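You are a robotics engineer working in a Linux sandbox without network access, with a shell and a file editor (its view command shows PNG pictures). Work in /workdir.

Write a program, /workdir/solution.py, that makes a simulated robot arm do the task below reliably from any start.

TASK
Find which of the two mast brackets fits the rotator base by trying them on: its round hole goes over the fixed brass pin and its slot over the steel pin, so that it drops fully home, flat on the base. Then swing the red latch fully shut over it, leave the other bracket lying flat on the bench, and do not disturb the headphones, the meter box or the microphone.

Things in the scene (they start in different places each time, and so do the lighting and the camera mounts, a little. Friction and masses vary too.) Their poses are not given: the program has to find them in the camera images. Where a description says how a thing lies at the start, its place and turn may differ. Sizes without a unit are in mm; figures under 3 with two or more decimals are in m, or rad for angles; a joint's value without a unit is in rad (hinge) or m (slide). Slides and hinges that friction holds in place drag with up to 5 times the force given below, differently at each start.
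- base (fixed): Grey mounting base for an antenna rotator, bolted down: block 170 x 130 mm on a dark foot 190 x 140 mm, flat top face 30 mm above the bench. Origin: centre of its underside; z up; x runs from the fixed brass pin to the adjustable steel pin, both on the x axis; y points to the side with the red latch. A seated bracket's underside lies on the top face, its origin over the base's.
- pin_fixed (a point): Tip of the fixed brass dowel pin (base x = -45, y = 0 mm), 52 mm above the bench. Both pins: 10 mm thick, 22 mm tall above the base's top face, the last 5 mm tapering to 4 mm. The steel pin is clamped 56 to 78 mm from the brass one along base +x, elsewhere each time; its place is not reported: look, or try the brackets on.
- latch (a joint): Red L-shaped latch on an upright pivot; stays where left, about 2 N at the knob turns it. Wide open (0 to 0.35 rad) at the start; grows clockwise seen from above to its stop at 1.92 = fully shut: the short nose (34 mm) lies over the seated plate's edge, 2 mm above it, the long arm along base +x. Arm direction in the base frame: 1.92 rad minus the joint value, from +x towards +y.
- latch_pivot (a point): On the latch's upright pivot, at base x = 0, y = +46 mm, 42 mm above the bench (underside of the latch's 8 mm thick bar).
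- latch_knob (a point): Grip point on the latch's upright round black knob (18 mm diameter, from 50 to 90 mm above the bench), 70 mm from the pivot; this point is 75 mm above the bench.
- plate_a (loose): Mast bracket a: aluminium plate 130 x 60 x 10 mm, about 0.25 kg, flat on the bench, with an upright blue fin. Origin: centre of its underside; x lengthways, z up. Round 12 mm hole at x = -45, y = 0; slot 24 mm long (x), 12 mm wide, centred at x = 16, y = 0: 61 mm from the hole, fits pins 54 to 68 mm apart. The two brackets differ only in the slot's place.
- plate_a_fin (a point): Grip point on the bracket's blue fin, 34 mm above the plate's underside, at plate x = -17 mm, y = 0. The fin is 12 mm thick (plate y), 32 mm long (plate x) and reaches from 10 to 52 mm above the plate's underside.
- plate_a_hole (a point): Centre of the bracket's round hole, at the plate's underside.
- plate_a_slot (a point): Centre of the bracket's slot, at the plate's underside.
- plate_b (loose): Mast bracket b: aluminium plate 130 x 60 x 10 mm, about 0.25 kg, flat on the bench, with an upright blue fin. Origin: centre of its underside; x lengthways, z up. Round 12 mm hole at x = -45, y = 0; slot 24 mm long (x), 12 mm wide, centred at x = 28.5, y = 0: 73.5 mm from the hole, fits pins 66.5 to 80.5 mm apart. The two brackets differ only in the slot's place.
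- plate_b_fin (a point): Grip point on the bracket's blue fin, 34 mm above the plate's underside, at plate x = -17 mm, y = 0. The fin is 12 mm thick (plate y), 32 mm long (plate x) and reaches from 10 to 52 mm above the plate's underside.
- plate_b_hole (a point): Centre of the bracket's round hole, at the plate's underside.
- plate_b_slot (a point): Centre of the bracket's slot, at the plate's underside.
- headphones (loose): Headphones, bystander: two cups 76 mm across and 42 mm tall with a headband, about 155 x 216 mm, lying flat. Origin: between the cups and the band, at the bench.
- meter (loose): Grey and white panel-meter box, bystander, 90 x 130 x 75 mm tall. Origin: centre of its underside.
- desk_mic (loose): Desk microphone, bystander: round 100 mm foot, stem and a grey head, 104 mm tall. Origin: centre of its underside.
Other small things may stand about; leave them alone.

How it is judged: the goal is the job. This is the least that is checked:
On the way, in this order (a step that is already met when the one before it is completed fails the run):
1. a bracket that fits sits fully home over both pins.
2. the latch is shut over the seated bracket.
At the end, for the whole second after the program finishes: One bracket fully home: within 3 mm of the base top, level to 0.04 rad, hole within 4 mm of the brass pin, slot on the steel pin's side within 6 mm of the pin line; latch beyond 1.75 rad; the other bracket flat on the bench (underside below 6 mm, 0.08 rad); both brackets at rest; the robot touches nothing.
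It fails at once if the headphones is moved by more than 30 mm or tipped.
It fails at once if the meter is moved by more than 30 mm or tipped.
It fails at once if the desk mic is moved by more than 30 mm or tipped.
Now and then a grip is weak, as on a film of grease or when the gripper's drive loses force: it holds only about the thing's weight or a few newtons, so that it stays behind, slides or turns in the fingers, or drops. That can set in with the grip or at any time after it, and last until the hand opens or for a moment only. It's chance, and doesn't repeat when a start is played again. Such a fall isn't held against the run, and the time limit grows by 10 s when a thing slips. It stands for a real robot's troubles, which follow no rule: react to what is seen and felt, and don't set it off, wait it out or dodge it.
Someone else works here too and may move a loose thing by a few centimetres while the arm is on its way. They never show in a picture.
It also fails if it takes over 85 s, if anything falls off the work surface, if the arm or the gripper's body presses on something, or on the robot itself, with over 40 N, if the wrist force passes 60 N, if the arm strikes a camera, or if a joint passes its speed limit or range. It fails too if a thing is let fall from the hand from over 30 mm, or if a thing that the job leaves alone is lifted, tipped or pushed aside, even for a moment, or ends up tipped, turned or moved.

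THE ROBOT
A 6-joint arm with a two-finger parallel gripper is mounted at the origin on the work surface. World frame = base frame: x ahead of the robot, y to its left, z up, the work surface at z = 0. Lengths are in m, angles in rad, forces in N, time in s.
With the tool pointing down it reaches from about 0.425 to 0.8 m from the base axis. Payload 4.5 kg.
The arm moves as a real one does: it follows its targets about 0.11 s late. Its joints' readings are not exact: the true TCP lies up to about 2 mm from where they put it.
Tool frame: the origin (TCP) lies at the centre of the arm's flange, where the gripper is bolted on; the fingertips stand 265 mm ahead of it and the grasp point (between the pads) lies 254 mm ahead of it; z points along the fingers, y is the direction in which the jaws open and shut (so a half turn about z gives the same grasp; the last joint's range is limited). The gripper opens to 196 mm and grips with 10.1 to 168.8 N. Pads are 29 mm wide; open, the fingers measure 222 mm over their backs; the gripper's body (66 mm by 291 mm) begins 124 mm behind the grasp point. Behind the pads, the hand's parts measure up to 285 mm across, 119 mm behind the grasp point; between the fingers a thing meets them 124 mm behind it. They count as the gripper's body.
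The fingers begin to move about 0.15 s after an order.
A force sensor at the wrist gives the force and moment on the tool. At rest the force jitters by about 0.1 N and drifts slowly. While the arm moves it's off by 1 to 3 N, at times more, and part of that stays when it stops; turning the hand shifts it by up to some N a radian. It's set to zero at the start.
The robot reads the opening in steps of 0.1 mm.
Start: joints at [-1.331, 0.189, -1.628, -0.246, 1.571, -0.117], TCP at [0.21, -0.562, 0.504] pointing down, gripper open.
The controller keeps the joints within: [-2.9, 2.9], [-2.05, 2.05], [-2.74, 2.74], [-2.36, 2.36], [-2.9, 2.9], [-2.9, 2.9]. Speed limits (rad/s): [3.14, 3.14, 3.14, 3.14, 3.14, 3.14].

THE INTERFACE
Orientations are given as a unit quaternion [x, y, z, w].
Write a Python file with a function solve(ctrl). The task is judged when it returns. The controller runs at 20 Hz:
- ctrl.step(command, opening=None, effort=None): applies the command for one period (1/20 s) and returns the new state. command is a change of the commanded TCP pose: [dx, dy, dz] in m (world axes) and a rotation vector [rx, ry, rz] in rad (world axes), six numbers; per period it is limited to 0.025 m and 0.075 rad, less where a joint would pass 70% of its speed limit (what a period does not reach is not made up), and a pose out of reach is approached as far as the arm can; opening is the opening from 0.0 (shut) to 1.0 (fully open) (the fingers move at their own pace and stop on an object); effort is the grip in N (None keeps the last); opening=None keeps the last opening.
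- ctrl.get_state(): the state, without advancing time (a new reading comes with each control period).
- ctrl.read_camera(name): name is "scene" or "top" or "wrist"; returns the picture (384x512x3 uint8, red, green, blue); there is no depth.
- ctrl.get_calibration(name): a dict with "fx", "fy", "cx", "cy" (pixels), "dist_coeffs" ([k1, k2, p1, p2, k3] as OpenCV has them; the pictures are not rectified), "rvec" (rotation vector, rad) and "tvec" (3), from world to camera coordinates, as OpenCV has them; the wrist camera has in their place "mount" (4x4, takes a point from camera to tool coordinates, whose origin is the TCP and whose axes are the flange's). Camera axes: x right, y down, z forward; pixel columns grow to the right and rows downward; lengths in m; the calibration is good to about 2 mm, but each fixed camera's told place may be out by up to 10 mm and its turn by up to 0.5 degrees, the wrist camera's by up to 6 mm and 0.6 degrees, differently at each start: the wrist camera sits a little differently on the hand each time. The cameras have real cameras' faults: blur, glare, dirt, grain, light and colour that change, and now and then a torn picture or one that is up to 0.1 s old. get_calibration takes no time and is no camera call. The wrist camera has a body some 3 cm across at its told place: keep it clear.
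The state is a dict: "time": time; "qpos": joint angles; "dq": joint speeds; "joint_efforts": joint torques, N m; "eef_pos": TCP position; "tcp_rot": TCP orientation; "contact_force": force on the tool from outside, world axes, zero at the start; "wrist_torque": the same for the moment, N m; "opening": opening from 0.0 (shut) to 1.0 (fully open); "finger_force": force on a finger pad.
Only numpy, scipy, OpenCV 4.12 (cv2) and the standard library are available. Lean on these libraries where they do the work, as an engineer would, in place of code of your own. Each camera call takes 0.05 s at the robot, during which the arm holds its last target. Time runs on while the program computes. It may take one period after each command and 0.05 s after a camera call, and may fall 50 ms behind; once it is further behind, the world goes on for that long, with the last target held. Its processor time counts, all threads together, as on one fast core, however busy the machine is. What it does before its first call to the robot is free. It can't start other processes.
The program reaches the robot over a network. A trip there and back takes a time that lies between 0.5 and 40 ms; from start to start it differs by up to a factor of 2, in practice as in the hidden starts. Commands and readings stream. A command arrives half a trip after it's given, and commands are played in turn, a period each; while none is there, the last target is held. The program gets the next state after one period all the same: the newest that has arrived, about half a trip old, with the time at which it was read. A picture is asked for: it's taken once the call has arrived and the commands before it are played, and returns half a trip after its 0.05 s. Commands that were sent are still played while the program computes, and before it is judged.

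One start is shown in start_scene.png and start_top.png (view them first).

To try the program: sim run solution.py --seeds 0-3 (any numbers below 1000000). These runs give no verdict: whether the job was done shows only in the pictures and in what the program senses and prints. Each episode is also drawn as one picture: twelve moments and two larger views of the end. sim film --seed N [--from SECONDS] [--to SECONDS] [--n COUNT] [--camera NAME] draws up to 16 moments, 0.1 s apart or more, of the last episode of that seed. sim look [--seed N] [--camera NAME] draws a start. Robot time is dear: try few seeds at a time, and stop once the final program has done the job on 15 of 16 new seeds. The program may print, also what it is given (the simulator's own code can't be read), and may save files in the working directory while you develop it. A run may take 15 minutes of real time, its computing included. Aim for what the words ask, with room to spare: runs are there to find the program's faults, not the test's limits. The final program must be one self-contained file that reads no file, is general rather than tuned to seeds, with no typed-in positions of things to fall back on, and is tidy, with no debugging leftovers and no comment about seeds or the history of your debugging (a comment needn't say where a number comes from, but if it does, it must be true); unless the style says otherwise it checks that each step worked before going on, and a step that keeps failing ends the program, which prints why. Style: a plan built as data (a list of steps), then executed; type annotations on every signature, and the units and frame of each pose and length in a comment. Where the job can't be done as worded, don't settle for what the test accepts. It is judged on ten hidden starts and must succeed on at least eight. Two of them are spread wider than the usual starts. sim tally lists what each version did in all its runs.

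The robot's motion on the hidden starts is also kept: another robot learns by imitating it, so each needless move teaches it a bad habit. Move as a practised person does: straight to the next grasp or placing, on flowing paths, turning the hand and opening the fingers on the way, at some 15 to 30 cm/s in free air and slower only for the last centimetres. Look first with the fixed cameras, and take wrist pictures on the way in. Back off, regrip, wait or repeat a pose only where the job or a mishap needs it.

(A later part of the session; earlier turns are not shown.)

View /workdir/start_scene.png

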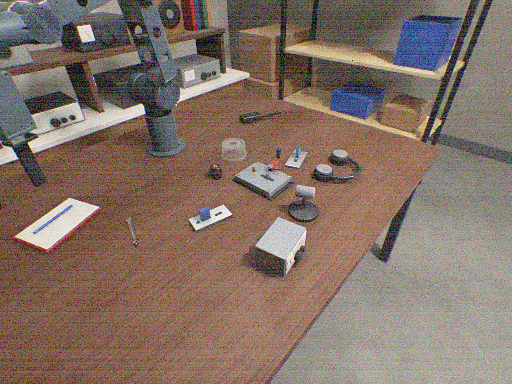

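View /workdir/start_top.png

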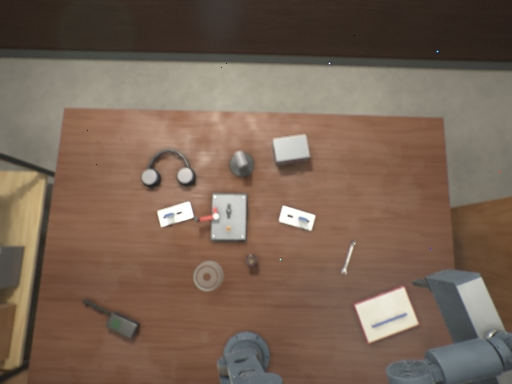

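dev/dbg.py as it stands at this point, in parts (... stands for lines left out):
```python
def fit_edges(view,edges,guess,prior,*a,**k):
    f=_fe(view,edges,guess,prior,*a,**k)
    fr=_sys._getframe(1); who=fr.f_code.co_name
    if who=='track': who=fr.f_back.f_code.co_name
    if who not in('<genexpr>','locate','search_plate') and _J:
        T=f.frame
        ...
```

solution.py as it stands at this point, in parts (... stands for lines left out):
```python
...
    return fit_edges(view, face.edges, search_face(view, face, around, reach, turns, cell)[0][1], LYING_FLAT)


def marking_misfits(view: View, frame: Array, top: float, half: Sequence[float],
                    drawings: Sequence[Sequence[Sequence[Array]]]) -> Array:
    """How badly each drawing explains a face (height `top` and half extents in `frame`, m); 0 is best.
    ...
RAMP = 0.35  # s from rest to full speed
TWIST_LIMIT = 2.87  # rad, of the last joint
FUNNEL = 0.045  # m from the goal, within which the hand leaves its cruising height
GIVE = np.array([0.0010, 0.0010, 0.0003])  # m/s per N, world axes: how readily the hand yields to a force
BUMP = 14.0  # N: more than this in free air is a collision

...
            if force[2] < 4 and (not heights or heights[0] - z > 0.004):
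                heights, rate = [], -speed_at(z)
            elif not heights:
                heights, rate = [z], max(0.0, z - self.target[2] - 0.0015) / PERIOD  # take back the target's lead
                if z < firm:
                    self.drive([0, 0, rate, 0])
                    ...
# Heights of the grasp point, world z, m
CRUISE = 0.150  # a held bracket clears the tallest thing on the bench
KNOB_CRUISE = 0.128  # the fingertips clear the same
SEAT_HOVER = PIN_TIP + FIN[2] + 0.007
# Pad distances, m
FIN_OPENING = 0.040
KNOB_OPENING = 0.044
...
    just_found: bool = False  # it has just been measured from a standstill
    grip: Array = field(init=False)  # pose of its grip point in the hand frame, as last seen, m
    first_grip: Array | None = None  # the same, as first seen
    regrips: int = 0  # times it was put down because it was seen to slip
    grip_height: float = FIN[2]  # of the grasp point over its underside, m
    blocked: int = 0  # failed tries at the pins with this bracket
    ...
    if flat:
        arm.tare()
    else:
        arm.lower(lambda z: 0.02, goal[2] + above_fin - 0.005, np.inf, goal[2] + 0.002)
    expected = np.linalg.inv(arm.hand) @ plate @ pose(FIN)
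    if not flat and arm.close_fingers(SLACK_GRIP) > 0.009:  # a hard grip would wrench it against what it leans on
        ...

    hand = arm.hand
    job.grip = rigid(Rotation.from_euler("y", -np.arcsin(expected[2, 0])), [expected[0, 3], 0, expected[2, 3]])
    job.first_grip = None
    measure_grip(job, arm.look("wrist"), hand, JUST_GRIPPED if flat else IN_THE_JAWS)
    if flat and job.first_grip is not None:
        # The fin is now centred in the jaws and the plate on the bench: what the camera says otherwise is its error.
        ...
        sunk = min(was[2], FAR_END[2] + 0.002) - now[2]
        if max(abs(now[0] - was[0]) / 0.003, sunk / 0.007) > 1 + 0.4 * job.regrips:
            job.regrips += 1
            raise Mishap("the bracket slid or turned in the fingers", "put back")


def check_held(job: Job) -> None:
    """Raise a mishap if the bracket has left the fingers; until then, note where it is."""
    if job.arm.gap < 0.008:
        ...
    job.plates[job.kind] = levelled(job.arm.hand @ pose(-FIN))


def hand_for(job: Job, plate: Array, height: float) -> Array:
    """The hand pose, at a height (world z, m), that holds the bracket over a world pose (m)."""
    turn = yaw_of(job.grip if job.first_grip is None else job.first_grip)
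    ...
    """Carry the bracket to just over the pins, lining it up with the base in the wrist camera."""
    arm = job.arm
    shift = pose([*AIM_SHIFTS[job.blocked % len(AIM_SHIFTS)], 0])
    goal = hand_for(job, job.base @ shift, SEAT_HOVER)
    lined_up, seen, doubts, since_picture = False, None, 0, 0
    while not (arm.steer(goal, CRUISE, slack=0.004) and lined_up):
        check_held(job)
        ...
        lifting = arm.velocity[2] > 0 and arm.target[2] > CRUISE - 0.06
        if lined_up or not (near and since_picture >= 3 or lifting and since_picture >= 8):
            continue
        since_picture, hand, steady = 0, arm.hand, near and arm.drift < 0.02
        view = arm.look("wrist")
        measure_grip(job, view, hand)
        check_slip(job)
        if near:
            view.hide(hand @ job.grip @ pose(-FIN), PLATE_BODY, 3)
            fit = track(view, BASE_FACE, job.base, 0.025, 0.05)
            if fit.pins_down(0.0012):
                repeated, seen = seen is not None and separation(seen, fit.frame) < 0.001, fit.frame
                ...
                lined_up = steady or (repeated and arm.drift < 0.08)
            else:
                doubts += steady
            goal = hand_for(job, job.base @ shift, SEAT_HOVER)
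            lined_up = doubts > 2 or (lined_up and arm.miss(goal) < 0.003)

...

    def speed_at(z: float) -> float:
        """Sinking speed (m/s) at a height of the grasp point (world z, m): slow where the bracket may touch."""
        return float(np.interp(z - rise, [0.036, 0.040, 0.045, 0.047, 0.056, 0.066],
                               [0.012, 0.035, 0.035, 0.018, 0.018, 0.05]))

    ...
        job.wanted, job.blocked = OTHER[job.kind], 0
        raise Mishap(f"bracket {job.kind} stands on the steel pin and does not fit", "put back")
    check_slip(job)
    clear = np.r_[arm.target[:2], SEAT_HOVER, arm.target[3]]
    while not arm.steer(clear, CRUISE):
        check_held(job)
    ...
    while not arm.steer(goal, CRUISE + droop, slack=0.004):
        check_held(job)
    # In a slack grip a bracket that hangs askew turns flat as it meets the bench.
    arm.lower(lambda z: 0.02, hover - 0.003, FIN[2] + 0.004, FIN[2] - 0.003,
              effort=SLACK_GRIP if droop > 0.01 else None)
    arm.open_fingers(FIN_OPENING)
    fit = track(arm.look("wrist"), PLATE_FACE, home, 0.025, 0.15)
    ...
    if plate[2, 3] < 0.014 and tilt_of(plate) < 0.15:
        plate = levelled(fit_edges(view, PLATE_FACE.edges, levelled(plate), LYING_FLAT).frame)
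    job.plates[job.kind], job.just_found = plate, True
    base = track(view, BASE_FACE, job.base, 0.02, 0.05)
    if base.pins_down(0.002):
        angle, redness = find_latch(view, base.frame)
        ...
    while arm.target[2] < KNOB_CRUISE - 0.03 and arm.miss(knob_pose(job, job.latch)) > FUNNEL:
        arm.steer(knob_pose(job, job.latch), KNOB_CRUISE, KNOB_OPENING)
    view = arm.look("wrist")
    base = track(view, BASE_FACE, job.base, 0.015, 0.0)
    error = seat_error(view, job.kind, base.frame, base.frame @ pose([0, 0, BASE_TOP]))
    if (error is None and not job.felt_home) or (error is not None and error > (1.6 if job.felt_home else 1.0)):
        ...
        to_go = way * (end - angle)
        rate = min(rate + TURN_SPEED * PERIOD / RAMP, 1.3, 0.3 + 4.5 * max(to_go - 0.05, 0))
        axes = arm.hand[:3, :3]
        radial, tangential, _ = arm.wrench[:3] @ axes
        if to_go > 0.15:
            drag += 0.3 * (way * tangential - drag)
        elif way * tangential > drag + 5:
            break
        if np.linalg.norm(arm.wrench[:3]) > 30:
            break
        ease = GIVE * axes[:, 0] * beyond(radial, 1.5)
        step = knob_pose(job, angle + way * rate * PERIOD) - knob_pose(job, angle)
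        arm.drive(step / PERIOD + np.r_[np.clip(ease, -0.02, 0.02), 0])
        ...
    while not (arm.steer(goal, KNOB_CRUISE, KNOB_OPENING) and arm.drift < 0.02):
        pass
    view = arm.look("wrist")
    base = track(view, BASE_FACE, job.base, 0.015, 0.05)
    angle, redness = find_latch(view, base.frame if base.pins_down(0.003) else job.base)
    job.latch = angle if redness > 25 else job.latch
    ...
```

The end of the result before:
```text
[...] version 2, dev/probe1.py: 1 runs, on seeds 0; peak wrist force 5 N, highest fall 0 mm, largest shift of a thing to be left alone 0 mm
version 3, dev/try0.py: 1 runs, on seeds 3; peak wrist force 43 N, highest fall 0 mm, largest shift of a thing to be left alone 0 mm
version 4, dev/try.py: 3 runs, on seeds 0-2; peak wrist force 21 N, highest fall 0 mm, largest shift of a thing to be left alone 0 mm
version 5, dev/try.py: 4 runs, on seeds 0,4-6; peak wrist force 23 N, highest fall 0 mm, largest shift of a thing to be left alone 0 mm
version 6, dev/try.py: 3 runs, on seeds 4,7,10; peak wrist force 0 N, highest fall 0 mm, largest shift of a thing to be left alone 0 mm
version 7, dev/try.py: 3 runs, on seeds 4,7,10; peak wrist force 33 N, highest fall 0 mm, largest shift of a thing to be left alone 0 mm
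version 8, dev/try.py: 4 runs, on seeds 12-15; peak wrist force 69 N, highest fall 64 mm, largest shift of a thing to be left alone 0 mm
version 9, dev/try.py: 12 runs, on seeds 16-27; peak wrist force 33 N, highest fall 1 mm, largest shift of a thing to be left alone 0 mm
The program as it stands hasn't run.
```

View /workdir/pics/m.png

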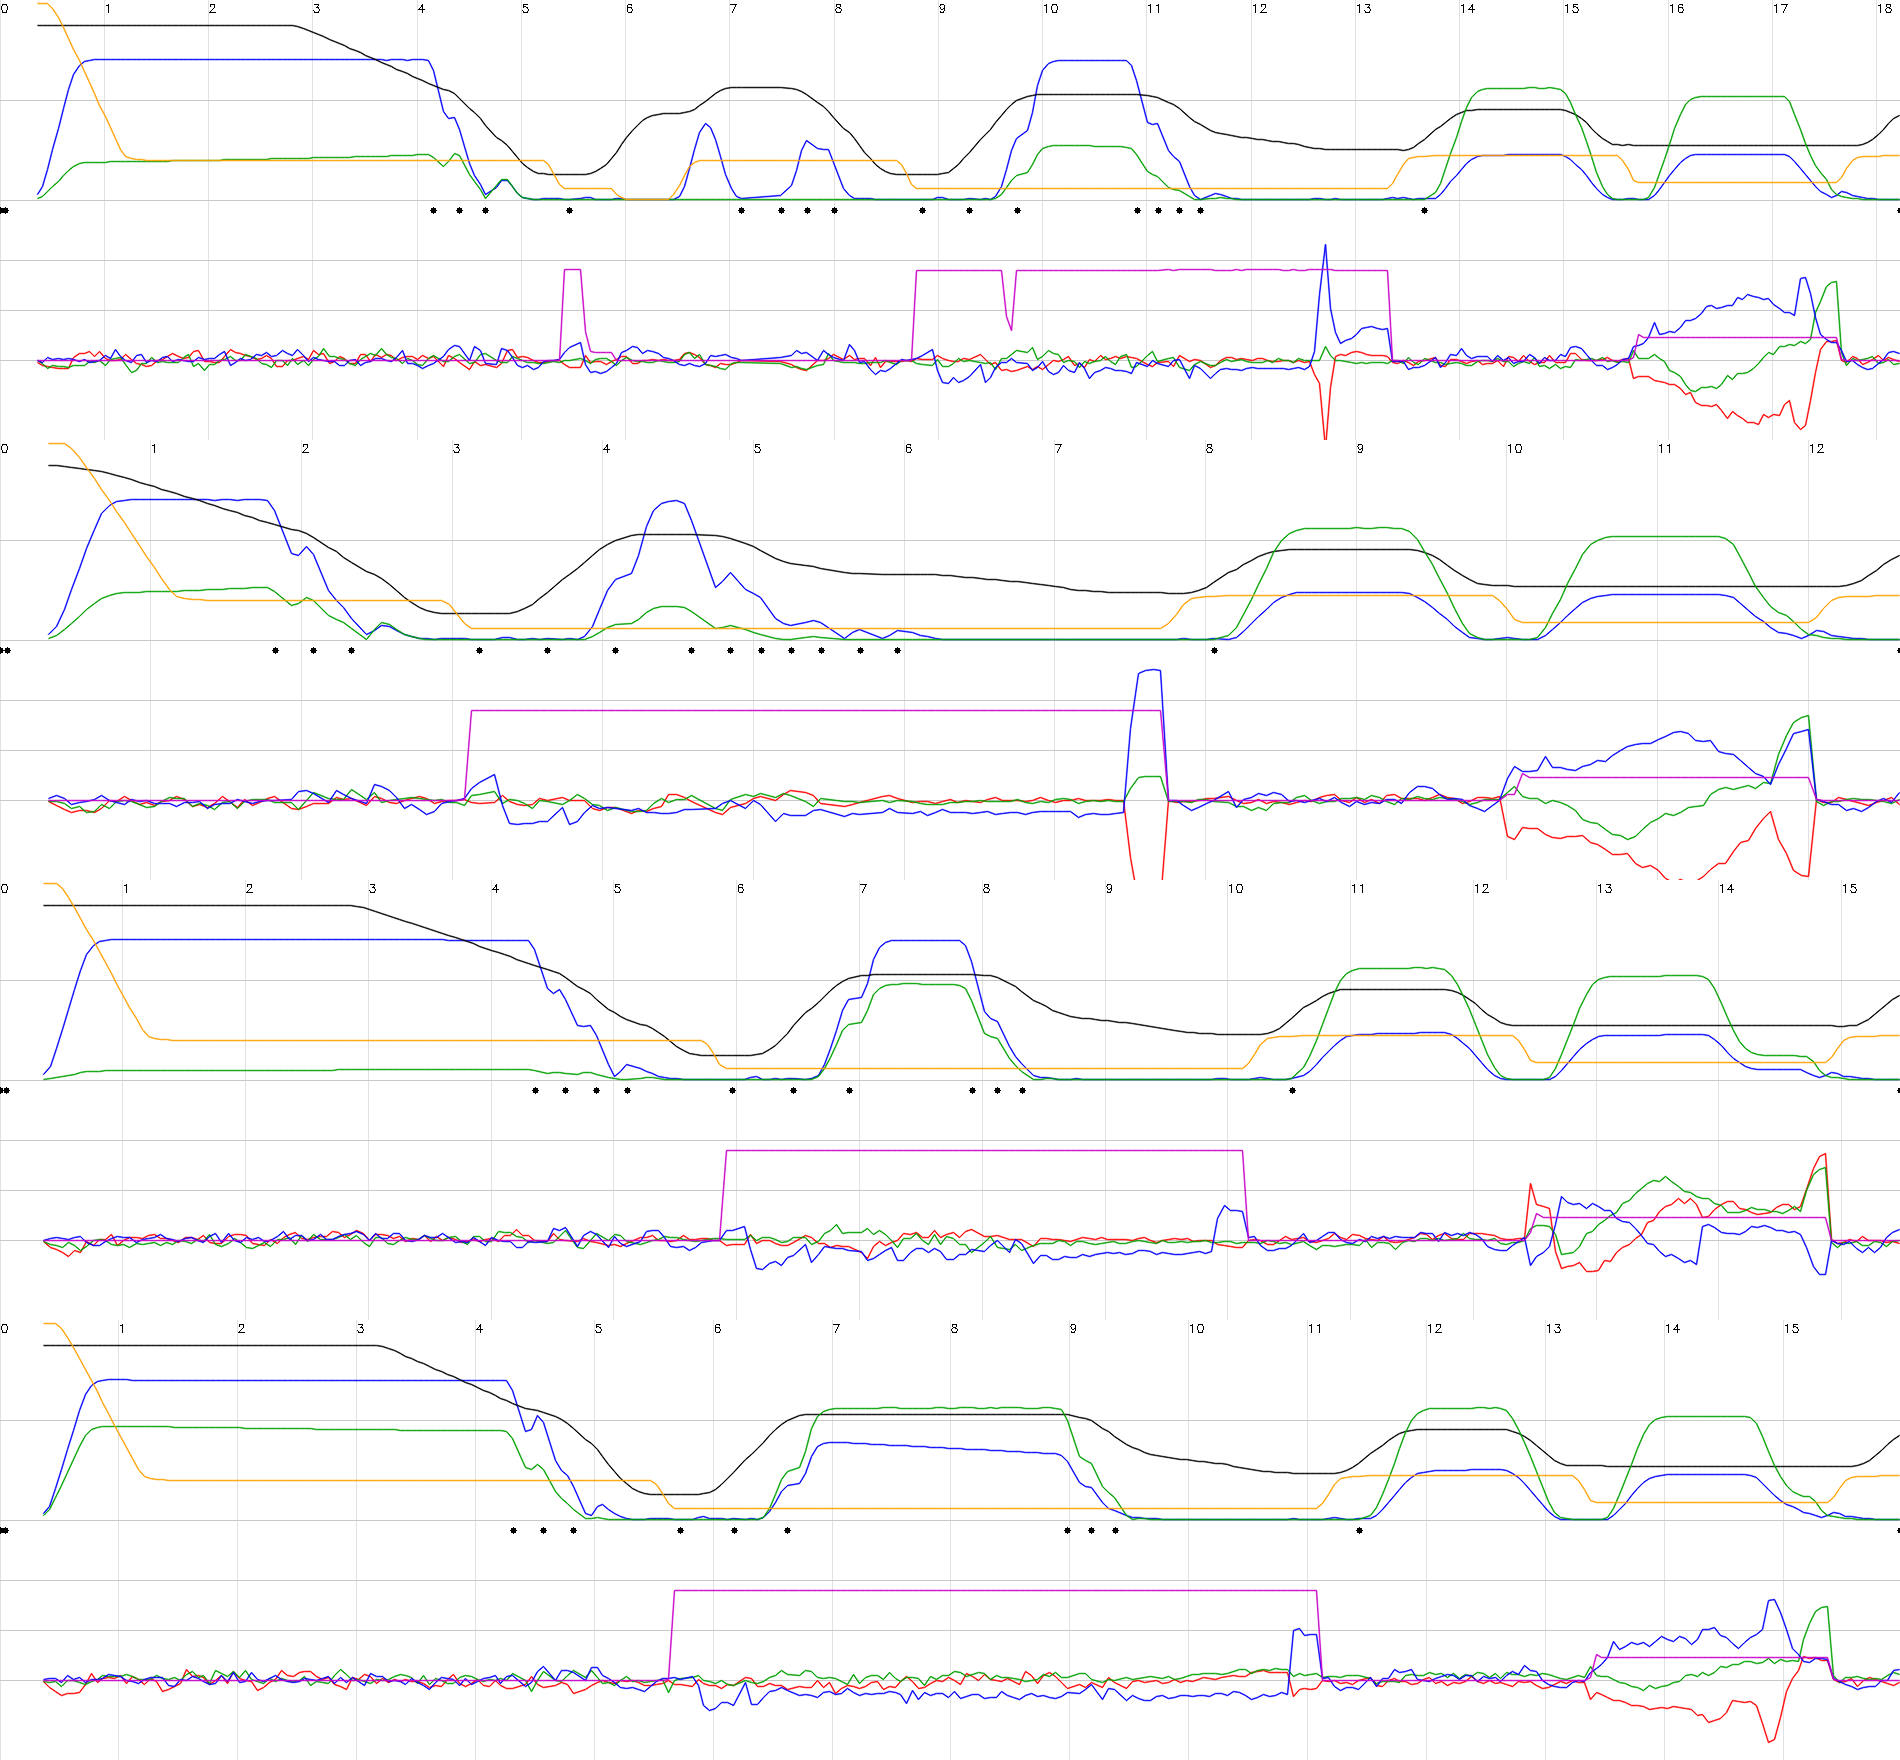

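```bash
cd /workdir; python3 - <<'E'
import pickle,numpy as np,cv2
np.set_printoptions(suppress=True)
for f,a,b in (('21693',6.9,7.8),('21153',12.3,13.3)):
  cal,log,pics=pickle.load(open(f'data/run_{f}.pkl','rb'))
  z=log[0][3]['eef_pos'][2]; z=pics[0][2]['eef_pos'][2]
  for c,o,e,s in log:
    z+=c[2]
    if a<s['time']<b: print(round(s['time'],3),round(z*1e3-254,1),round(s['eef_pos'][2]*1e3-254,1),s['contact_force'].round(1))
cal,log,pics=pickle.load(open('data/run_21693.pkl','rb'))
w=[cv2.resize(p[1][50:270,150:370,::-1],None,fx=2.2,fy=2.2,interpolation=cv2.INTER_CUBIC) for p in pics if 5.1<p[2]['time']<8.2]
cv2.imwrite('pics/m.png',np.hstack(w[:3]+w[-1:]))
E
```

View /workdir/pics/m.png

```text
6.908 75.5 79.6 [ 0.5 -0.4 -2.4]
6.958 73.7 78.0 [-0.1 -0.5 -2.3]
7.008 72.0 76.2 [-0.6  0.1 -2.4]
7.058 70.5 74.5 [-0.2  0.3 -2.3]
7.108 69.5 72.8 [-0.   0.  -2.2]
7.158 68.9 71.4 [ 0.3 -0.7 -3.4]
7.208 68.3 70.4 [-0.2 -0.3 -2.9]
7.258 67.7 69.6 [-0.1 -0.1 -2.6]
7.308 67.1 69.1 [-0.  -0.3 -2.8]
7.358 66.5 68.5 [ 0.2 -0.1 -2.9]
7.408 65.9 67.9 [-0.2 -0.3 -2.8]
7.458 65.3 67.4 [-0.  -0.4 -2.5]
7.508 64.7 67.2 [-11.4   2.3  14.3]
7.558 65.7 67.2 [-20.5   4.6  25.4]
7.608 65.7 67.2 [-20.3   4.8  25.9]
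7.658 65.7 67.2 [-20.7   4.7  26.1]
7.708 65.7 67.2 [-20.5   4.6  25.9]
7.758 65.7 67.0 [-0.  -0.3 -0.1]
12.317 79.5 82.2 [-0.1 -0.1 -1.7]
12.367 78.1 81.2 [-0.1 -0.2 -1.9]
12.417 76.3 80.1 [-0.5 -0.5 -1.6]
12.467 74.6 78.7 [-0.1  0.3 -1.4]
12.517 72.8 77.1 [-0.5 -0.1 -1.9]
12.567 71.1 75.3 [-0.4 -0.  -1.3]
12.617 69.6 73.6 [-2.9 -0.2  1.6]
12.667 68.7 73.0 [-4.7 -0.1 13.1]
12.717 71.5 72.2 [-17.7   2.7  23.1]
12.767 71.6 72.2 [-5.6  0.9 10.3]
12.817 71.6 72.6 [ 0.7 -0.   5.5]
12.867 71.6 72.7 [ 1.  -0.1  3.3]
12.917 71.2 72.7 [ 1.  -0.3  3.9]
12.967 70.9 72.7 [ 1.5 -0.5  4.2]
13.017 70.8 72.6 [ 1.6 -0.7  5.1]
13.067 70.7 72.6 [ 1.6 -0.6  6.4]
13.117 70.7 72.6 [ 1.1 -0.6  6.4]
13.167 70.6 72.6 [ 1.  -0.5  6.7]
13.217 70.6 72.6 [ 0.8 -0.5  6.4]
13.267 70.6 72.6 [ 0.9 -0.6  6.1]
```

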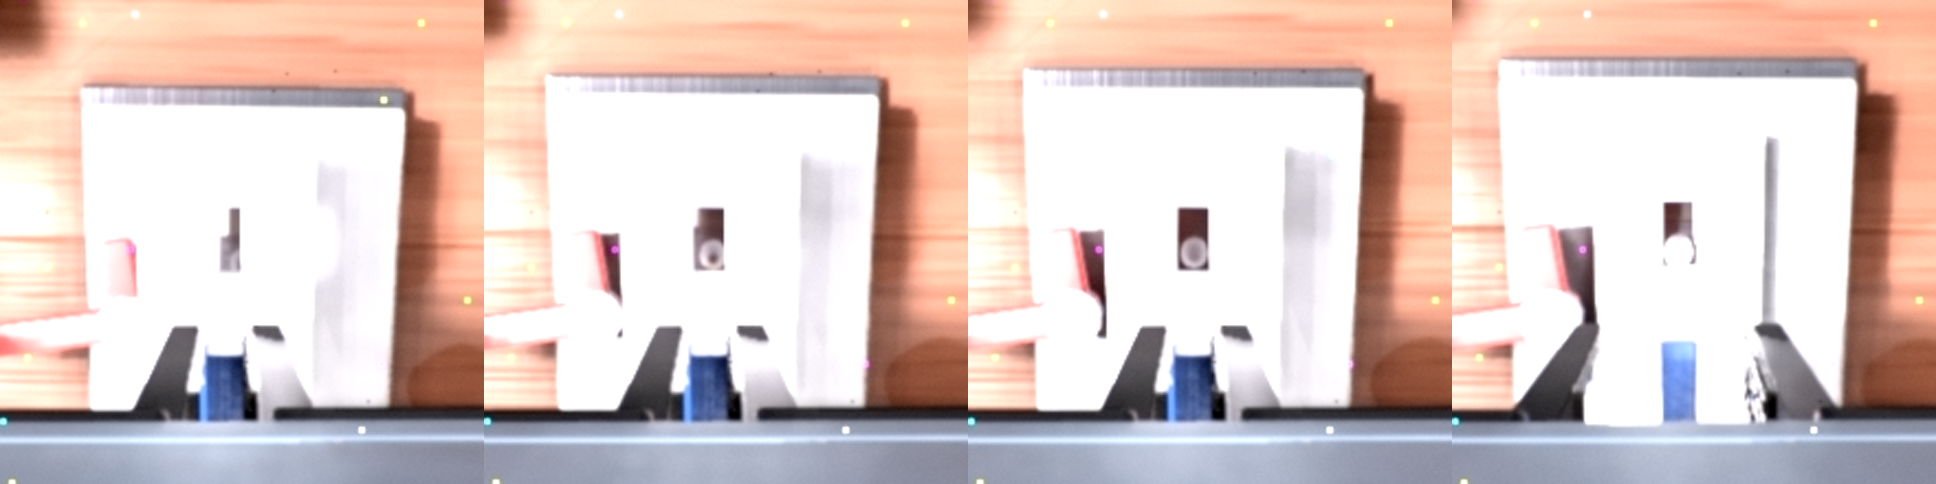

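```bash
cd /workdir; cat > dev/t_base.py <<'E'
import sys,pickle,glob,time; sys.path.insert(0,'.')
import solution as S
from solution import *
np.set_printoptions(suppress=True)
class C:
    def __init__(s,cal,p): s.cal=cal; s.p=p
    def get_state(s): return s.p[2]
    def get_calibration(s,n): return s.cal[n]
    def read_camera(s,n): return s.p[1]
rng=np.random.default_rng(0); bad=0;N=0
for f in sorted(glob.glob('data/run_*')):
    cal,log,pics=pickle.load(open(f,'rb'))
    v=Arm(C(cal,pics[0])).look('top')
    b=search_face(v,BASE_FACE,WORKSPACE,.3,np.arange(-.8,.8,.1),.005)[0][1]; b=levelled(track(v,BASE_FACE,b,.03,.08).frame)
    R_=[]
    for i,p in enumerate(pics):
        arm=Arm(C(cal,p))
        if p[0]=='wrist' and p[2]['finger_force']>40 and separation(arm.hand,b@pose(FIN))<.025 and arm.hand[2,3]<.125:
            v=arm.look('wrist'); v.hide(arm.hand@pose(-FIN),PLATE_BODY,4)
            for k in range(8):
                g=b@pose([*rng.uniform(-.008,.008,2),0],rng.uniform(-.02,.02))
                fit=track(v,BASE_FACE,g,.025,.05); R_.append(np.r_[(np.linalg.inv(b)@fit.frame)[:2,3]*1e3,i])
    if R_:
        R_=np.array(R_); d=R_[:,:2]-np.median(R_[:,:2],0); o=np.abs(d).max(1)>2.5; bad+=o.sum();N+=len(o)
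        if o.any(): print(f,o.sum(),len(o),np.c_[d[o],R_[o,2]].round(1).tolist()[:5])
print(bad,N)
E
export OPENBLAS_NUM_THREADS=1 OPENCV_FOR_THREADS_NUM=1; python3 dev/t_base.py
```

```text
data/run_21693.pkl 10 24 [[-5.4, 0.3, 12.0], [-5.4, 0.2, 12.0], [-5.6, -0.0, 13.0], [-5.6, -0.0, 13.0], [-5.6, -0.0, 13.0]]
10 240
```

```bash
cd /workdir; python3 - <<'E'
exec(open('dev/ed.py').read())
rep('''def marking_misfits(''','''def track_base(view: View, around: Array) -> Fit:
    """Fit of the base near the world pose `around` (m). If its far end has a second edge just inside
    the one that was found, the first was the foot's."""
    fit = track(view, BASE_FACE, around, 0.025, 0.05)
    inner = fit_edges(view, BASE_FACE.edges, fit.frame @ pose([-0.006, 0, 0]), LYING_FLAT, (2.5, 2))
    return inner if inner.pins_down(0.001, max(0.55, fit.support - 0.08)) else fit


def marking_misfits(''')
rep("fit = track(view, BASE_FACE, job.base, 0.025, 0.05)","fit = track_base(view, job.base)")
rep("track(view, BASE_FACE, job.base, 0.02, 0.05)","track_base(view, job.base)")
rep("track(view, BASE_FACE, job.base, 0.015, 0.0)","track_base(view, job.base)")
rep("track(view, BASE_FACE, job.base, 0.015, 0.05)","track_base(view, job.base)")
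rep("z - self.target[2] - 0.0015)","z - self.target[2] - 0.0007)")
between("        return float(np.interp(z - rise, [0.036","    touched =",'''        free = FEEL_SPEED if job.loosened else 0.035  # between the pins' tapers and the base
        return float(np.interp(z - rise, [0.036, 0.040, 0.045, 0.047, 0.056, 0.064],
                               [0.010, free, free, FEEL_SPEED, FEEL_SPEED, free]))

''')
rep("GIVE = np.array","FEEL_SPEED = 0.013  # m/s, where something hard may be met\nGIVE = np.array")
rep("arm.lower(lambda z: 0.02, goal[2] + above_fin","arm.lower(lambda z: FEEL_SPEED, goal[2] + above_fin")
rep('''    arm.lower(lambda z: 0.02, hover - 0.003, FIN[2] + 0.004, FIN[2] - 0.003,
              effort=SLACK_GRIP if droop > 0.01 else None)''','''    arm.lower(lambda z: 0.03 if z > FIN[2] + 0.01 else FEEL_SPEED, hover - 0.003, FIN[2] + 0.005, FIN[2] - 0.003,
              effort=SLACK_GRIP if job.loosened or droop > 0.005 else None)''')
rep("    regrips: int = 0","    loosened: bool = False  # the grip was felt to weaken, so it may have slid unseen\n    regrips: int = 0")
rep("    job.first_grip = None\n    measure","    job.first_grip, job.loosened = None, False\n    measure")
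between("def check_held","def hand_for",'''def check_held(job: Job) -> bool:
    """Whether the grip feels firm. Raises a mishap if the bracket has left the fingers; until then,
    notes where it is."""
    if job.arm.gap < 0.008:
        raise Mishap("the bracket slipped out of the fingers", "find bracket")
    job.plates[job.kind] = levelled(job.arm.hand @ pose(-FIN))
    firm = job.arm.state["finger_force"] > 0.5 * FIN_GRIP
    job.loosened |= not firm
    return firm


''')
between("    goal = hand_for(job, job.base @ shift, SEAT_HOVER)\n    lined_up, seen","        since_picture, hand, steady = 0",'''
    def aim() -> Array:
        """The hand pose just over the pins; higher if the bracket may hang lower."""
        return hand_for(job, job.base @ shift, SEAT_HOVER + job.grip_height + 0.008 * job.loosened)

    lined_up, seen, doubts, since_picture, weak_for = False, None, 0, 0, 0
    while not (arm.steer(aim(), CRUISE, slack=0.004) and lined_up):
        was_weak, weak_for = weak_for > 0, 0 if check_held(job) else weak_for + 1
        if weak_for > 3:
            raise Mishap("the grip has gone weak")
        since_picture += 1
        near = arm.miss(aim()) < 0.03
        lifting = arm.velocity[2] > 0 and arm.target[2] > CRUISE - 0.035
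        due = near and since_picture >= 3 or lifting and since_picture >= 9
        if not (due and not lined_up or was_weak and weak_for == 0):
            continue
''')
rep('''            goal = hand_for(job, job.base @ shift, SEAT_HOVER)
            lined_up = doubts > 2 or (lined_up and arm.miss(goal) < 0.003)''','''            lined_up = doubts > 2 or (lined_up and arm.miss(aim()) < 0.003)''')
rep("SEAT_HOVER = PIN_TIP + FIN[2] + 0.007\n","SEAT_HOVER = PIN_TIP + 0.006  # of a held bracket's underside\n")
rep("np.r_[arm.target[:2], SEAT_HOVER, arm.target[3]]","np.r_[arm.target[:2], SEAT_HOVER + rise, arm.target[3]]")
rep('"the bracket slid or turned in the fingers", "put back"','"the bracket slid or turned in the fingers", "put back"')
rep("radial, tangential, _ = arm.wrench[:3] @ axes","radial, tangential, upward = arm.wrench[:3] @ axes")
rep("ease = GIVE * axes[:, 0] * beyond(radial, 1.5)","ease = GIVE * (axes @ beyond(np.array([radial, 0, upward]), 2.0))")
rep('''        elif way * tangential > drag + 5:''','''        elif to_go < 0.08 and way * tangential > drag + 5:''')
save()
E
sed -i 's/fit=track(v,BASE_FACE,g,.025,.05)/fit=track_base(v,g)/' dev/t_base.py; export OPENBLAS_NUM_THREADS=1 OPENCV_FOR_THREADS_NUM=1; python3 dev/t_base.py
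sed -i "s/    if who=='track': who=fr.f_back.f_code.co_name/    if who=='track_base': return f\n    if who=='track': who=fr.f_back.f_code.co_name/" dev/dbg.py; sed -n '/^# -* the job/,$p' solution.py
```

```text
0 240
# ---------------------------------------------------------------- the job
# Heights of the grasp point, world z, m
CRUISE = 0.150  # a held bracket clears the tallest thing on the bench
KNOB_CRUISE = 0.128  # the fingertips clear the same
SEAT_HOVER = PIN_TIP + 0.006  # of a held bracket's underside
# Pad distances, m
FIN_OPENING = 0.040
KNOB_OPENING = 0.044
# Grips, N
FIN_GRIP = 60.0
KNOB_GRIP = 15.0
SLACK_GRIP = 15.0
# The ring that the arm reaches lies within this distance (m) of this point ahead of it (world, m)
WORKSPACE = pose([0.55, 0.0, 0.0])
WORKSPACE_REACH = 0.55
# Shifts of the aim for repeated tries at the pins, base frame, m
AIM_SHIFTS = [(0.0, 0.0), (0.0, 0.0), (-0.005, 0.0), (0.005, 0.0), (0.0, -0.004), (0.0, 0.004)]
LATE_PICTURE = 0.03  # s: a change that this delay would explain is not acted on


@dataclass
class Job:
    """What is known of the scene."""
    arm: Arm
    base: Array = field(init=False)  # world pose, m
    latch: float = 0.0  # joint value, rad
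    pin_gap: float = 0.0  # m
    plates: dict[str, Array] = field(default_factory=dict)  # world poses, m
    homes: dict[str, Array] = field(default_factory=dict)  # world poses (m) of the places they were taken from
    wanted: str = ""  # the bracket that is believed to fit
    kind: str = ""  # the bracket that is being handled
    just_found: bool = False  # it has just been measured from a standstill
    grip: Array = field(init=False)  # pose of its grip point in the hand frame, as last seen, m
    first_grip: Array | None = None  # the same, as first seen
    loosened: bool = False  # the grip was felt to weaken, so it may have slid unseen
    regrips: int = 0  # times it was put down because it was seen to slip
    grip_height: float = FIN[2]  # of the grasp point over its underside, m
    blocked: int = 0  # failed tries at the pins with this bracket
    felt_home: bool = False  # it came to rest at the height of the base's top


def survey(job: Job) -> None:
    """Find the base, the latch and the brackets with the fixed cameras, and choose a bracket."""
    views = [job.arm.look("top"), job.arm.look("scene")]
    turns = np.arange(0, np.pi, np.pi / 24)

    def locate(face: Face, reach: float, count: int) -> list[list[tuple[View, Array]]]:
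        """For each of `count` parts: the views that show it, each with its world pose (m) there."""
        found = search_face(views[0], face, WORKSPACE, reach, turns, 0.005, count + 2)
        if found[count - 1][0] < found[count][0] + 0.15:  # the top camera leaves doubt: ask both
            found += search_face(views[1], face, WORKSPACE, reach, turns, 0.005, count + 1)
            found = [(sum(search_face(view, face, place, 0.03, np.linspace(-0.1, 0.1, 3), 0.004)[0][0]
                          for view in views), place) for _, place in found]
        parts = []
        for _, place in best_apart(found, face.size[1], count):
            fits = [(view, track(view, face, place, 0.03, 0.08)) for view in views]
            parts.append([(view, fit.frame) for view, fit in fits if fit.support > 0.5])
        if len(parts) < count or not all(parts):
            raise Mishap("the fixed cameras do not show all the parts")
        return parts

    sights = locate(BASE_FACE, 0.3, 1)[0]
    readings = [[find_latch(view, frame @ turn) for view, frame in sights] for turn in (np.eye(4), HALF_TURN)]
    turned = int(np.argmax([sum(redness for _, redness in reading) for reading in readings]))
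    sights = [(view, frame @ HALF_TURN if turned else frame) for view, frame in sights]
    job.base, job.latch = levelled(sights[0][1]), readings[turned][0][0]
    misfit = sum(gap_misfits(view, frame) for view, frame in sights)
    job.pin_gap = float(np.average(PIN_GAPS, weights=np.exp(-20 * (misfit - misfit.min()))))

    plates = locate(PLATE_FACE, WORKSPACE_REACH, 2)
    misfits = [sum(plate_misfits(view, frame) for view, frame in sights) for sights in plates]
    best = [misfit.min(axis=0) for misfit in misfits]
    columns = (0, 1) if best[0][0] + best[1][1] < best[0][1] + best[1][0] else (1, 0)
    for sights, misfit, column in zip(plates, misfits, columns):
        frame = sights[0][1]
        job.plates["ab"[column]] = levelled(frame @ HALF_TURN if np.argmin(misfit[:, column]) else frame)
    job.kind = job.wanted = "a" if job.pin_gap < GAP_SPLIT else "b"
    print(f"the pins look {1000 * job.pin_gap:.1f} mm apart: trying bracket {job.wanted} first")


def on_bench(plate: Array) -> bool:
    """Whether a bracket at this world pose (m) lies flat on the bench."""
    return bool(plate[2, 3] < 0.001 and tilt_of(plate) < 0.01)


def pick(job: Job) -> None:
    """Go to the bracket, following it with the wrist camera, and grip its fin."""
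    arm, plate = job.arm, job.plates[job.kind]
    flat, sure, seen, doubts, since_picture = on_bench(plate), job.just_found, None, 0, 99
    job.just_found = False
    goal = arm.reachable(plate @ pose(FIN), arm.target[3])
    above_fin = FIN_TOP - FIN[2] + FINGERTIP_DEPTH - GRASP_DEPTH + 0.012  # over the grip point, m
    low = arm.miss(goal) < 0.012 and arm.target[2] < goal[2] + 0.015  # the fingers already stand round the fin
    while True:
        stay_up = 0.0 if flat and (sure or low) else above_fin
        arrived = arm.steer(goal + [0, 0, stay_up, 0], max(CRUISE, goal[2] + 0.07), FIN_OPENING, 0.002)
        if arrived and (sure or low):
            break
        since_picture += 1
        if flat and not low and arm.miss(goal) < 0.05 and since_picture >= 4 and (
                not sure or arm.target[2] > goal[2] + above_fin + 0.01):
            since_picture, steady = 0, arm.drift < 0.05
            fit = track(arm.look("wrist"), PLATE_FACE, plate, 0.02 if sure else 0.055, 0.08 if sure else 0.4)
            if fit.pins_down(0.0025) and fit.spread[5] < 0.02:
                repeated, seen = seen is not None and separation(seen, fit.frame) < 0.003, fit.frame
                if repeated or separation(plate, seen) > LATE_PICTURE * arm.drift:
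                    plate = job.plates[job.kind] = levelled(seen)
                    goal = arm.reachable(plate @ pose(FIN), goal[3])
                sure = (steady or repeated) and arm.miss(goal) < 0.01
            elif steady:
                doubts += 1
            if doubts > 2 and not sure:
                raise Mishap("the bracket is not where it was seen")
    if flat:
        arm.tare()
    else:
        arm.lower(lambda z: FEEL_SPEED, goal[2] + above_fin - 0.005, np.inf, goal[2] + 0.002)
    expected = np.linalg.inv(arm.hand) @ plate @ pose(FIN)
    if not flat and arm.close_fingers(SLACK_GRIP) > 0.009:  # a hard grip would wrench it against what it leans on
        goal = arm.target + [0, 0, 0.03, 0]
        while not arm.steer(goal, CRUISE, slack=0.003):
            pass
    if not 0.009 < arm.close_fingers(FIN_GRIP) < 0.016:
        raise Mishap("the fingers did not close on the fin")

    hand = arm.hand
    job.grip = rigid(Rotation.from_euler("y", -np.arcsin(expected[2, 0])), [expected[0, 3], 0, expected[2, 3]])
    job.first_grip, job.loosened = None, False
    measure_grip(job, arm.look("wrist"), hand, JUST_GRIPPED if flat else IN_THE_JAWS)
    if flat and job.first_grip is not None:
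        # The fin is now centred in the jaws and the plate on the bench: what the camera says otherwise is its error.
        error = job.grip[:3, 3] - [job.grip[0, 3], 0, FIN[2] - hand[2, 3]]
        arm.mount[:3, 3] += error
        job.grip = job.first_grip = pose(-error) @ job.grip
    job.grip_height = FIN[2] - job.grip[2, 3]
    job.homes.setdefault(job.kind, levelled(hand @ job.grip @ pose(-FIN)))
    if job.kind != job.wanted or abs(job.grip[2, 0]) > 0.15:
        raise Mishap("the bracket has to be laid flat on the bench", "put back")


def measure_grip(job: Job, view: View, hand: Array, prior: Sequence[float] = IN_THE_JAWS) -> None:
    """Update how the bracket sits in the fingers, if a picture taken at the hand's world pose (m) shows it."""
    edges = PLATE_EDGES[job.kind] - np.r_[FIN, 0, 0, 0]
    start = job.grip if job.first_grip is None else job.first_grip
    fit = fit_edges(view, edges, hand @ start, prior, (7, 3, 2), signed=False)
    if fit.support < 0.75 and prior is IN_THE_JAWS:
        guesses = [pose([0, 0, drop]) @ start @ rigid(Rotation.from_euler("y", pitch))
                   for pitch in (-0.25, 0.2, 0.4, 0.6) for drop in (0.0, -0.015)]
        other = max((fit_edges(view, edges, hand @ guess, prior, (7, 3, 2)) for guess in guesses),
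                    key=lambda item: item.support)
        fit = other if other.support > fit.support + 0.2 else fit
    if fit.pins_down(0.002, 0.7):
        job.grip = np.linalg.inv(hand) @ fit.frame
        job.first_grip = job.grip if job.first_grip is None else job.first_grip


def check_slip(job: Job) -> None:
    """Raise a mishap if the bracket's far end has shifted or sunk in the hand. Glare can make it look
    nearer, so a rise is no proof; and after each regrip it takes more to raise the alarm again."""
    if job.first_grip is not None:
        was, now = apply(job.first_grip, FAR_END), apply(job.grip, FAR_END)
        sunk = min(was[2], FAR_END[2] + 0.002) - now[2]
        if max(abs(now[0] - was[0]) / 0.003, sunk / 0.007) > 1 + 0.4 * job.regrips:
            job.regrips += 1
            raise Mishap("the bracket slid or turned in the fingers", "put back")


def check_held(job: Job) -> bool:
    """Whether the grip feels firm. Raises a mishap if the bracket has left the fingers; until then,
    notes where it is."""
    if job.arm.gap < 0.008:
        raise Mishap("the bracket slipped out of the fingers", "find bracket")
    job.plates[job.kind] = levelled(job.arm.hand @ pose(-FIN))
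    firm = job.arm.state["finger_force"] > 0.5 * FIN_GRIP
    job.loosened |= not firm
    return firm


def hand_for(job: Job, plate: Array, height: float) -> Array:
    """The hand pose, at a height (world z, m), that holds the bracket over a world pose (m)."""
    turn = yaw_of(job.grip if job.first_grip is None else job.first_grip)
    held = pose(apply(job.grip, FAR_END), turn) @ pose(-FAR_END - FIN)
    return job.arm.reachable(levelled(plate @ np.linalg.inv(levelled(held)), height))


def carry(job: Job) -> None:
    """Carry the bracket to just over the pins, lining it up with the base in the wrist camera."""
    arm = job.arm
    shift = pose([*AIM_SHIFTS[job.blocked % len(AIM_SHIFTS)], 0])

    def aim() -> Array:
        """The hand pose just over the pins; higher if the bracket may hang lower."""
        return hand_for(job, job.base @ shift, SEAT_HOVER + job.grip_height + 0.008 * job.loosened)

    lined_up, seen, doubts, since_picture, weak_for = False, None, 0, 0, 0
    while not (arm.steer(aim(), CRUISE, slack=0.004) and lined_up):
        was_weak, weak_for = weak_for > 0, 0 if check_held(job) else weak_for + 1
        if weak_for > 3:
            raise Mishap("the grip has gone weak")
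        since_picture += 1
        near = arm.miss(aim()) < 0.03
        lifting = arm.velocity[2] > 0 and arm.target[2] > CRUISE - 0.035
        due = near and since_picture >= 3 or lifting and since_picture >= 9
        if not (due and not lined_up or was_weak and weak_for == 0):
            continue
        since_picture, hand, steady = 0, arm.hand, near and arm.drift < 0.02
        view = arm.look("wrist")
        measure_grip(job, view, hand)
        check_slip(job)
        if near:
            view.hide(hand @ job.grip @ pose(-FIN), PLATE_BODY, 3)
            fit = track_base(view, job.base)
            if fit.pins_down(0.0012):
                repeated, seen = seen is not None and separation(seen, fit.frame) < 0.001, fit.frame
                if repeated or separation(job.base, seen) > LATE_PICTURE * arm.drift:
                    job.base = levelled(seen)
                lined_up = steady or (repeated and arm.drift < 0.08)
            else:
                doubts += steady
            lined_up = doubts > 2 or (lined_up and arm.miss(aim()) < 0.003)


def try_on(job: Job) -> None:
    """Lower the bracket over the pins by feel, and let go if it goes home."""
    arm, rise = job.arm, job.grip_height

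    def speed_at(z: float) -> float:
        """Sinking speed (m/s) at a height of the grasp point (world z, m): slow where the bracket may touch."""
        free = FEEL_SPEED if job.loosened else 0.035  # between the pins' tapers and the base
        return float(np.interp(z - rise, [0.036, 0.040, 0.045, 0.047, 0.056, 0.064],
                               [0.010, free, free, FEEL_SPEED, FEEL_SPEED, free]))

    touched = arm.lower(speed_at, PIN_TIP + rise + 0.003, BASE_TOP + rise + 0.005, BASE_TOP + rise - 0.004)
    check_held(job)
    hand = arm.hand
    above_home = hand[2, 3] - rise - BASE_TOP
    job.felt_home = touched and abs(above_home) < 0.004
    if above_home < 0.008:
        job.base = levelled(hand @ pose([job.grip[0, 3], 0, 0]) @ pose(-FIN))
        job.plates[job.kind] = levelled(job.base, BASE_TOP)
        arm.open_fingers(KNOB_OPENING)
        return

    force, moment = arm.wrench.reshape(2, 3) @ hand[:3, :3]
    contact_x = (-(GRASP_DEPTH - SENSOR_DEPTH + rise) * force[0] - moment[1]) / max(force[2], 1.0)  # hand frame, m
    measure_grip(job, arm.look("wrist"), hand)
    job.blocked += 1
    close_call = abs(job.pin_gap - GAP_SPLIT) < 0.004
    if (contact_x > 0.005 and (close_call or job.blocked > 1)) or job.blocked % len(AIM_SHIFTS) == 0:
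        job.wanted, job.blocked = OTHER[job.kind], 0
        raise Mishap(f"bracket {job.kind} stands on the steel pin and does not fit", "put back")
    check_slip(job)
    clear = np.r_[arm.target[:2], SEAT_HOVER + rise, arm.target[3]]
    while not arm.steer(clear, CRUISE):
        check_held(job)
    raise Mishap("the bracket missed the pins")


def put_back(job: Job) -> None:
    """Lay the held bracket down where it was taken from."""
    arm, home = job.arm, job.homes[job.kind]
    droop = max(0.0, -apply(job.grip @ pose(-FIN), PLATE_BODY)[:, 2].min() - FIN[2])  # below a good grip's, m
    hover = FIN[2] + droop + 0.012
    goal = hand_for(job, home, hover)
    while not arm.steer(goal, CRUISE + droop, slack=0.004):
        check_held(job)
    # In a slack grip a bracket that hangs askew turns flat as it meets the bench.
    arm.lower(lambda z: 0.03 if z > FIN[2] + 0.01 else FEEL_SPEED, hover - 0.003, FIN[2] + 0.005, FIN[2] - 0.003,
              effort=SLACK_GRIP if job.loosened or droop > 0.005 else None)
    arm.open_fingers(FIN_OPENING)
    fit = track(arm.look("wrist"), PLATE_FACE, home, 0.025, 0.15)
    if not fit.pins_down(0.0025):
        raise Mishap("the bracket is not seen on the bench", "find bracket")
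    job.plates[job.kind], job.kind = levelled(fit.frame), job.wanted


def bluest_spot(view: View, plane: Array, reach: float) -> Array:
    """Where the picture is bluest on the xy plane of a world pose, within `reach` of its origin: x, y in it, m."""
    cell = 0.002
    patch = cv2.GaussianBlur(view.overhead(view.blueness * view.clear, plane, (reach, reach), cell), (0, 0), 4)
    return (np.array(cv2.minMaxLoc(patch)[3]) - len(patch) // 2) * cell


def search_plate(view: View, kind: str, around: Array, reach: float) -> Fit | None:
    """A bracket that lies level or askew, on anything, within `reach` (m) of the world pose `around`."""
    fin = np.array([[FIN[0] + x, 0, z] for x in (-0.011, 0, 0.011) for z in (0.025, 0.035, 0.044, 0.051)])
    centre = pose([0, 0, PLATE_TOP])
    leans = [centre @ rigid(Rotation.from_euler("xyz", [roll, pitch, turn])) @ np.linalg.inv(centre)
             for roll in (0, -0.25, 0.25, -0.5, 0.5) for pitch in (0, -0.25, 0.25) for turn in (0, np.pi)]

    def fin_blueness(plate: Array) -> float:
        """Mean blueness where the fin would be, were the bracket at this world pose (m)."""
        return float(sample(view.blueness, view.pixels(plate, fin[None])).mean())

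    fits = []
    for height, width in ((0.0, 0.060), (0.020, 0.054), (0.035, 0.060), (0.045, 0.054)):  # as it seems from above, m
        face, plane = Face((PLATE_SIZE[0], width), PLATE_TOP, PLATE_FACE.edges), levelled(around, height)
        bluest = plane @ pose([*bluest_spot(view, plane @ pose([0, 0, 0.03]), reach), 0])
        for middle, extent in ((plane, reach), (bluest, 0.032)):
            place = search_face(view, face, middle, extent, np.arange(0, np.pi, np.pi / 30), 0.004,
                                signed=height == 0)[0][1]
            starts = sorted((place @ lean for lean in leans), key=fin_blueness, reverse=True)[:4]
            for start in starts + [place, place @ HALF_TURN]:
                fit = fit_edges(view, BRACKET_EDGES[kind], start, LYING_ANYHOW, (8, 5, 3, 2), signed=False)
                fits.append((fit.support + 0.3 * fin_blueness(fit.frame), fit))
    fits = [(score, fit) for score, fit in fits if fit.pins_down(0.002, 0.7)]
    return max(fits, key=lambda item: item[0])[1] if fits else None


def seat_error(view: View, kind: str, base: Array, plate: Array) -> float | None:
    """How far a bracket near the world pose `plate` (m) is from home, as a share of what the picture
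    can tell apart; `base` is the base's world pose in the same picture. None if it is not seen."""
    fit = fit_edges(view, BRACKET_EDGES[kind], plate, (0.004, 0.004, 0.010, 1e-4, 0.08, 0.05), (6, 3, 2), signed=False)
    if not fit.pins_down(0.002, 0.7):
        return None
    seat = np.linalg.inv(base) @ fit.frame
    points = np.array([FAR_END + FIN, [0, 0, PLATE_TOP]])
    errors = apply(seat, points) - points - [0, 0, BASE_TOP]
    return float(np.abs(errors / [0.004, 0.004, 0.011]).max())


def find_bracket(job: Job) -> None:
    """Look for the bracket from above, after it has slipped away or was not where it should be."""
    arm, last = job.arm, job.plates[job.kind]
    arm.halt()
    arm.open_fingers(FIN_OPENING)
    for height, back in ((0.16, 0.045), (0.24, 0.07)):  # viewpoints: world z and distance behind the fin, m
        goal = arm.reachable(levelled(last @ pose([FIN[0] - back, 0, 0]), height), arm.target[3])
        while not (arm.steer(goal, CRUISE, FIN_OPENING) and arm.drift < 0.01):
            pass
        view = arm.look("wrist")
        other = job.plates[OTHER[job.kind]]
        if np.linalg.norm(other[:2, 3] - arm.target[:2]) < 0.35:
            view.hide(other, np.r_[PLATE_BODY, FIN_BODY], 4)
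        fit = search_plate(view, job.kind, last, 0.16)
        if fit is not None:
            break
    else:
        raise Mishap("the bracket is nowhere to be seen")
    plate = fit.frame
    if plate[2, 3] < 0.014 and tilt_of(plate) < 0.15:
        plate = levelled(fit_edges(view, PLATE_FACE.edges, levelled(plate), LYING_FLAT).frame)
    job.plates[job.kind], job.just_found = plate, True
    base = track_base(view, job.base)
    if base.pins_down(0.002):
        angle, redness = find_latch(view, base.frame)
        job.latch = angle if redness > 30 else job.latch
        error = seat_error(view, job.kind, base.frame, plate)
        if error is not None and error < 1:
            job.felt_home, job.wanted = True, job.kind
            raise Mishap("the bracket has dropped home by itself", "reach knob")
    if job.kind != job.wanted and on_bench(plate):
        job.kind, job.just_found = job.wanted, False


def knob_pose(job: Job, angle: float) -> Array:
    """The hand pose on the knob at a joint value of the latch (rad), the jaws across the long arm."""
    return job.arm.reachable(latch_frame(job.base, angle) @ pose(KNOB))


def grip_knob(job: Job) -> None:
    """Go to the latch's knob and grip it."""
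    arm = job.arm
    while not arm.steer(knob_pose(job, job.latch), KNOB_CRUISE, KNOB_OPENING, 0.003):
        pass
    arm.tare()
    if not 0.014 < arm.close_fingers(KNOB_GRIP) < 0.023:
        raise Mishap("the fingers did not close on the knob")


def reach_knob(job: Job) -> None:
    """Rise from the bracket, check on the way that it is home, and grip the knob."""
    arm = job.arm
    while arm.target[2] < KNOB_CRUISE - 0.03 and arm.miss(knob_pose(job, job.latch)) > FUNNEL:
        arm.steer(knob_pose(job, job.latch), KNOB_CRUISE, KNOB_OPENING)
    view = arm.look("wrist")
    base = track_base(view, job.base)
    error = seat_error(view, job.kind, base.frame, base.frame @ pose([0, 0, BASE_TOP]))
    if (error is None and not job.felt_home) or (error is not None and error > (1.6 if job.felt_home else 1.0)):
        raise Mishap("the bracket is not home", "find bracket")
    angle, redness = find_latch(view, base.frame)
    if base.pins_down(0.002) and redness > 30:
        job.latch = angle
    grip_knob(job)


def swing(job: Job, end: float) -> None:
    """Swing the gripped latch to a joint value (rad), or to its stop, and let go of it."""
    arm, angle, rate, drag = job.arm, job.latch, 0.0, 0.0
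    way = np.sign(end - angle)
    overrun = 0.12 if end == LATCH_STOP else 0.0  # rad, within which the stop is felt for
    while way * (end - angle) > -overrun:
        to_go = way * (end - angle)
        rate = min(rate + TURN_SPEED * PERIOD / RAMP, 1.3, 0.3 + 4.5 * max(to_go - 0.05, 0))
        axes = arm.hand[:3, :3]
        radial, tangential, upward = arm.wrench[:3] @ axes
        if to_go > 0.15:
            drag += 0.3 * (way * tangential - drag)
        elif to_go < 0.08 and way * tangential > drag + 5:
            break
        if np.linalg.norm(arm.wrench[:3]) > 30:
            break
        ease = GIVE * (axes @ beyond(np.array([radial, 0, upward]), 2.0))
        step = knob_pose(job, angle + way * rate * PERIOD) - knob_pose(job, angle)
        arm.drive(step / PERIOD + np.r_[np.clip(ease, -0.02, 0.02), 0])
        angle += way * rate * PERIOD
    job.latch = float(np.clip(angle, 0, LATCH_STOP)) if arm.gap > 0.012 else job.latch
    arm.open_fingers(KNOB_OPENING)


def clear_latch(job: Job) -> None:
    """Open the latch if it has been knocked into the bracket's way."""
    if job.latch > LATCH_CLEAR:
        grip_knob(job)
        swing(job, LATCH_OPEN)
        job.just_found = False


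def shut_latch(job: Job) -> None:
    """Swing the latch to its stop."""
    swing(job, LATCH_STOP)


def withdraw(job: Job) -> None:
    """Lift the hand clear and check that the latch is shut."""
    arm = job.arm
    arm.open_fingers(KNOB_OPENING)
    goal = np.r_[arm.target[:2], KNOB_CRUISE, arm.target[3]]
    if job.latch < LATCH_SHUT:  # the stop was not felt: look from where the latch's whole swing shows
        goal = arm.reachable(job.base @ pose([-0.04, 0.05, CRUISE]))
    while not (arm.steer(goal, KNOB_CRUISE, KNOB_OPENING) and arm.drift < 0.02):
        pass
    view = arm.look("wrist")
    base = track_base(view, job.base)
    angle, redness = find_latch(view, base.frame if base.pins_down(0.003) else job.base)
    job.latch = angle if redness > 25 else job.latch
    if job.latch < LATCH_SHUT:
        raise Mishap(f"the latch stands at {job.latch:.2f} rad")


@dataclass(frozen=True)
class Step:
    """One step of the plan."""
    name: str
    action: Callable[[Job], None]
    then: str | None  # the step that follows if it works; None ends the job
    otherwise: str  # the step that usually follows if it does not
    tries: int  # how many times it may fail before the program gives up


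PLAN = [
    Step("survey", survey, then="pick", otherwise="survey", tries=3),
    Step("pick", pick, then="carry", otherwise="find bracket", tries=6),
    Step("carry", carry, then="try on", otherwise="put back", tries=6),
    Step("try on", try_on, then="reach knob", otherwise="carry", tries=10),
    Step("reach knob", reach_knob, then="shut latch", otherwise="withdraw", tries=4),
    Step("shut latch", shut_latch, then="withdraw", otherwise="withdraw", tries=3),
    Step("withdraw", withdraw, then=None, otherwise="regrip knob", tries=4),
    # Reached only after a mishap:
    Step("put back", put_back, then="pick", otherwise="put back", tries=4),
    Step("find bracket", find_bracket, then="clear latch", otherwise="find bracket", tries=3),
    Step("clear latch", clear_latch, then="pick", otherwise="find bracket", tries=2),
    Step("regrip knob", grip_knob, then="shut latch", otherwise="withdraw", tries=3),
]


def solve(ctrl: Any) -> None:
    """Execute the plan."""
    job = Job(Arm(ctrl))
    steps = {step.name: step for step in PLAN}
    failures = dict.fromkeys(steps, 0)
    name: str | None = PLAN[0].name
    while name is not None:
        step = steps[name]
        try:
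            step.action(job)
            name = step.then
        except Mishap as mishap:
            failures[name] += 1
            print(f"{job.arm.state['time']:.1f} s, {name}: {mishap}")
            if failures[name] >= step.tries:
                print(f"giving up: the step '{name}' keeps failing")
                return job.arm.halt()
            name = mishap.resume or step.otherwise
    print(f"done: bracket {job.kind} is home and the latch stands at {job.latch:.2f} rad")
```

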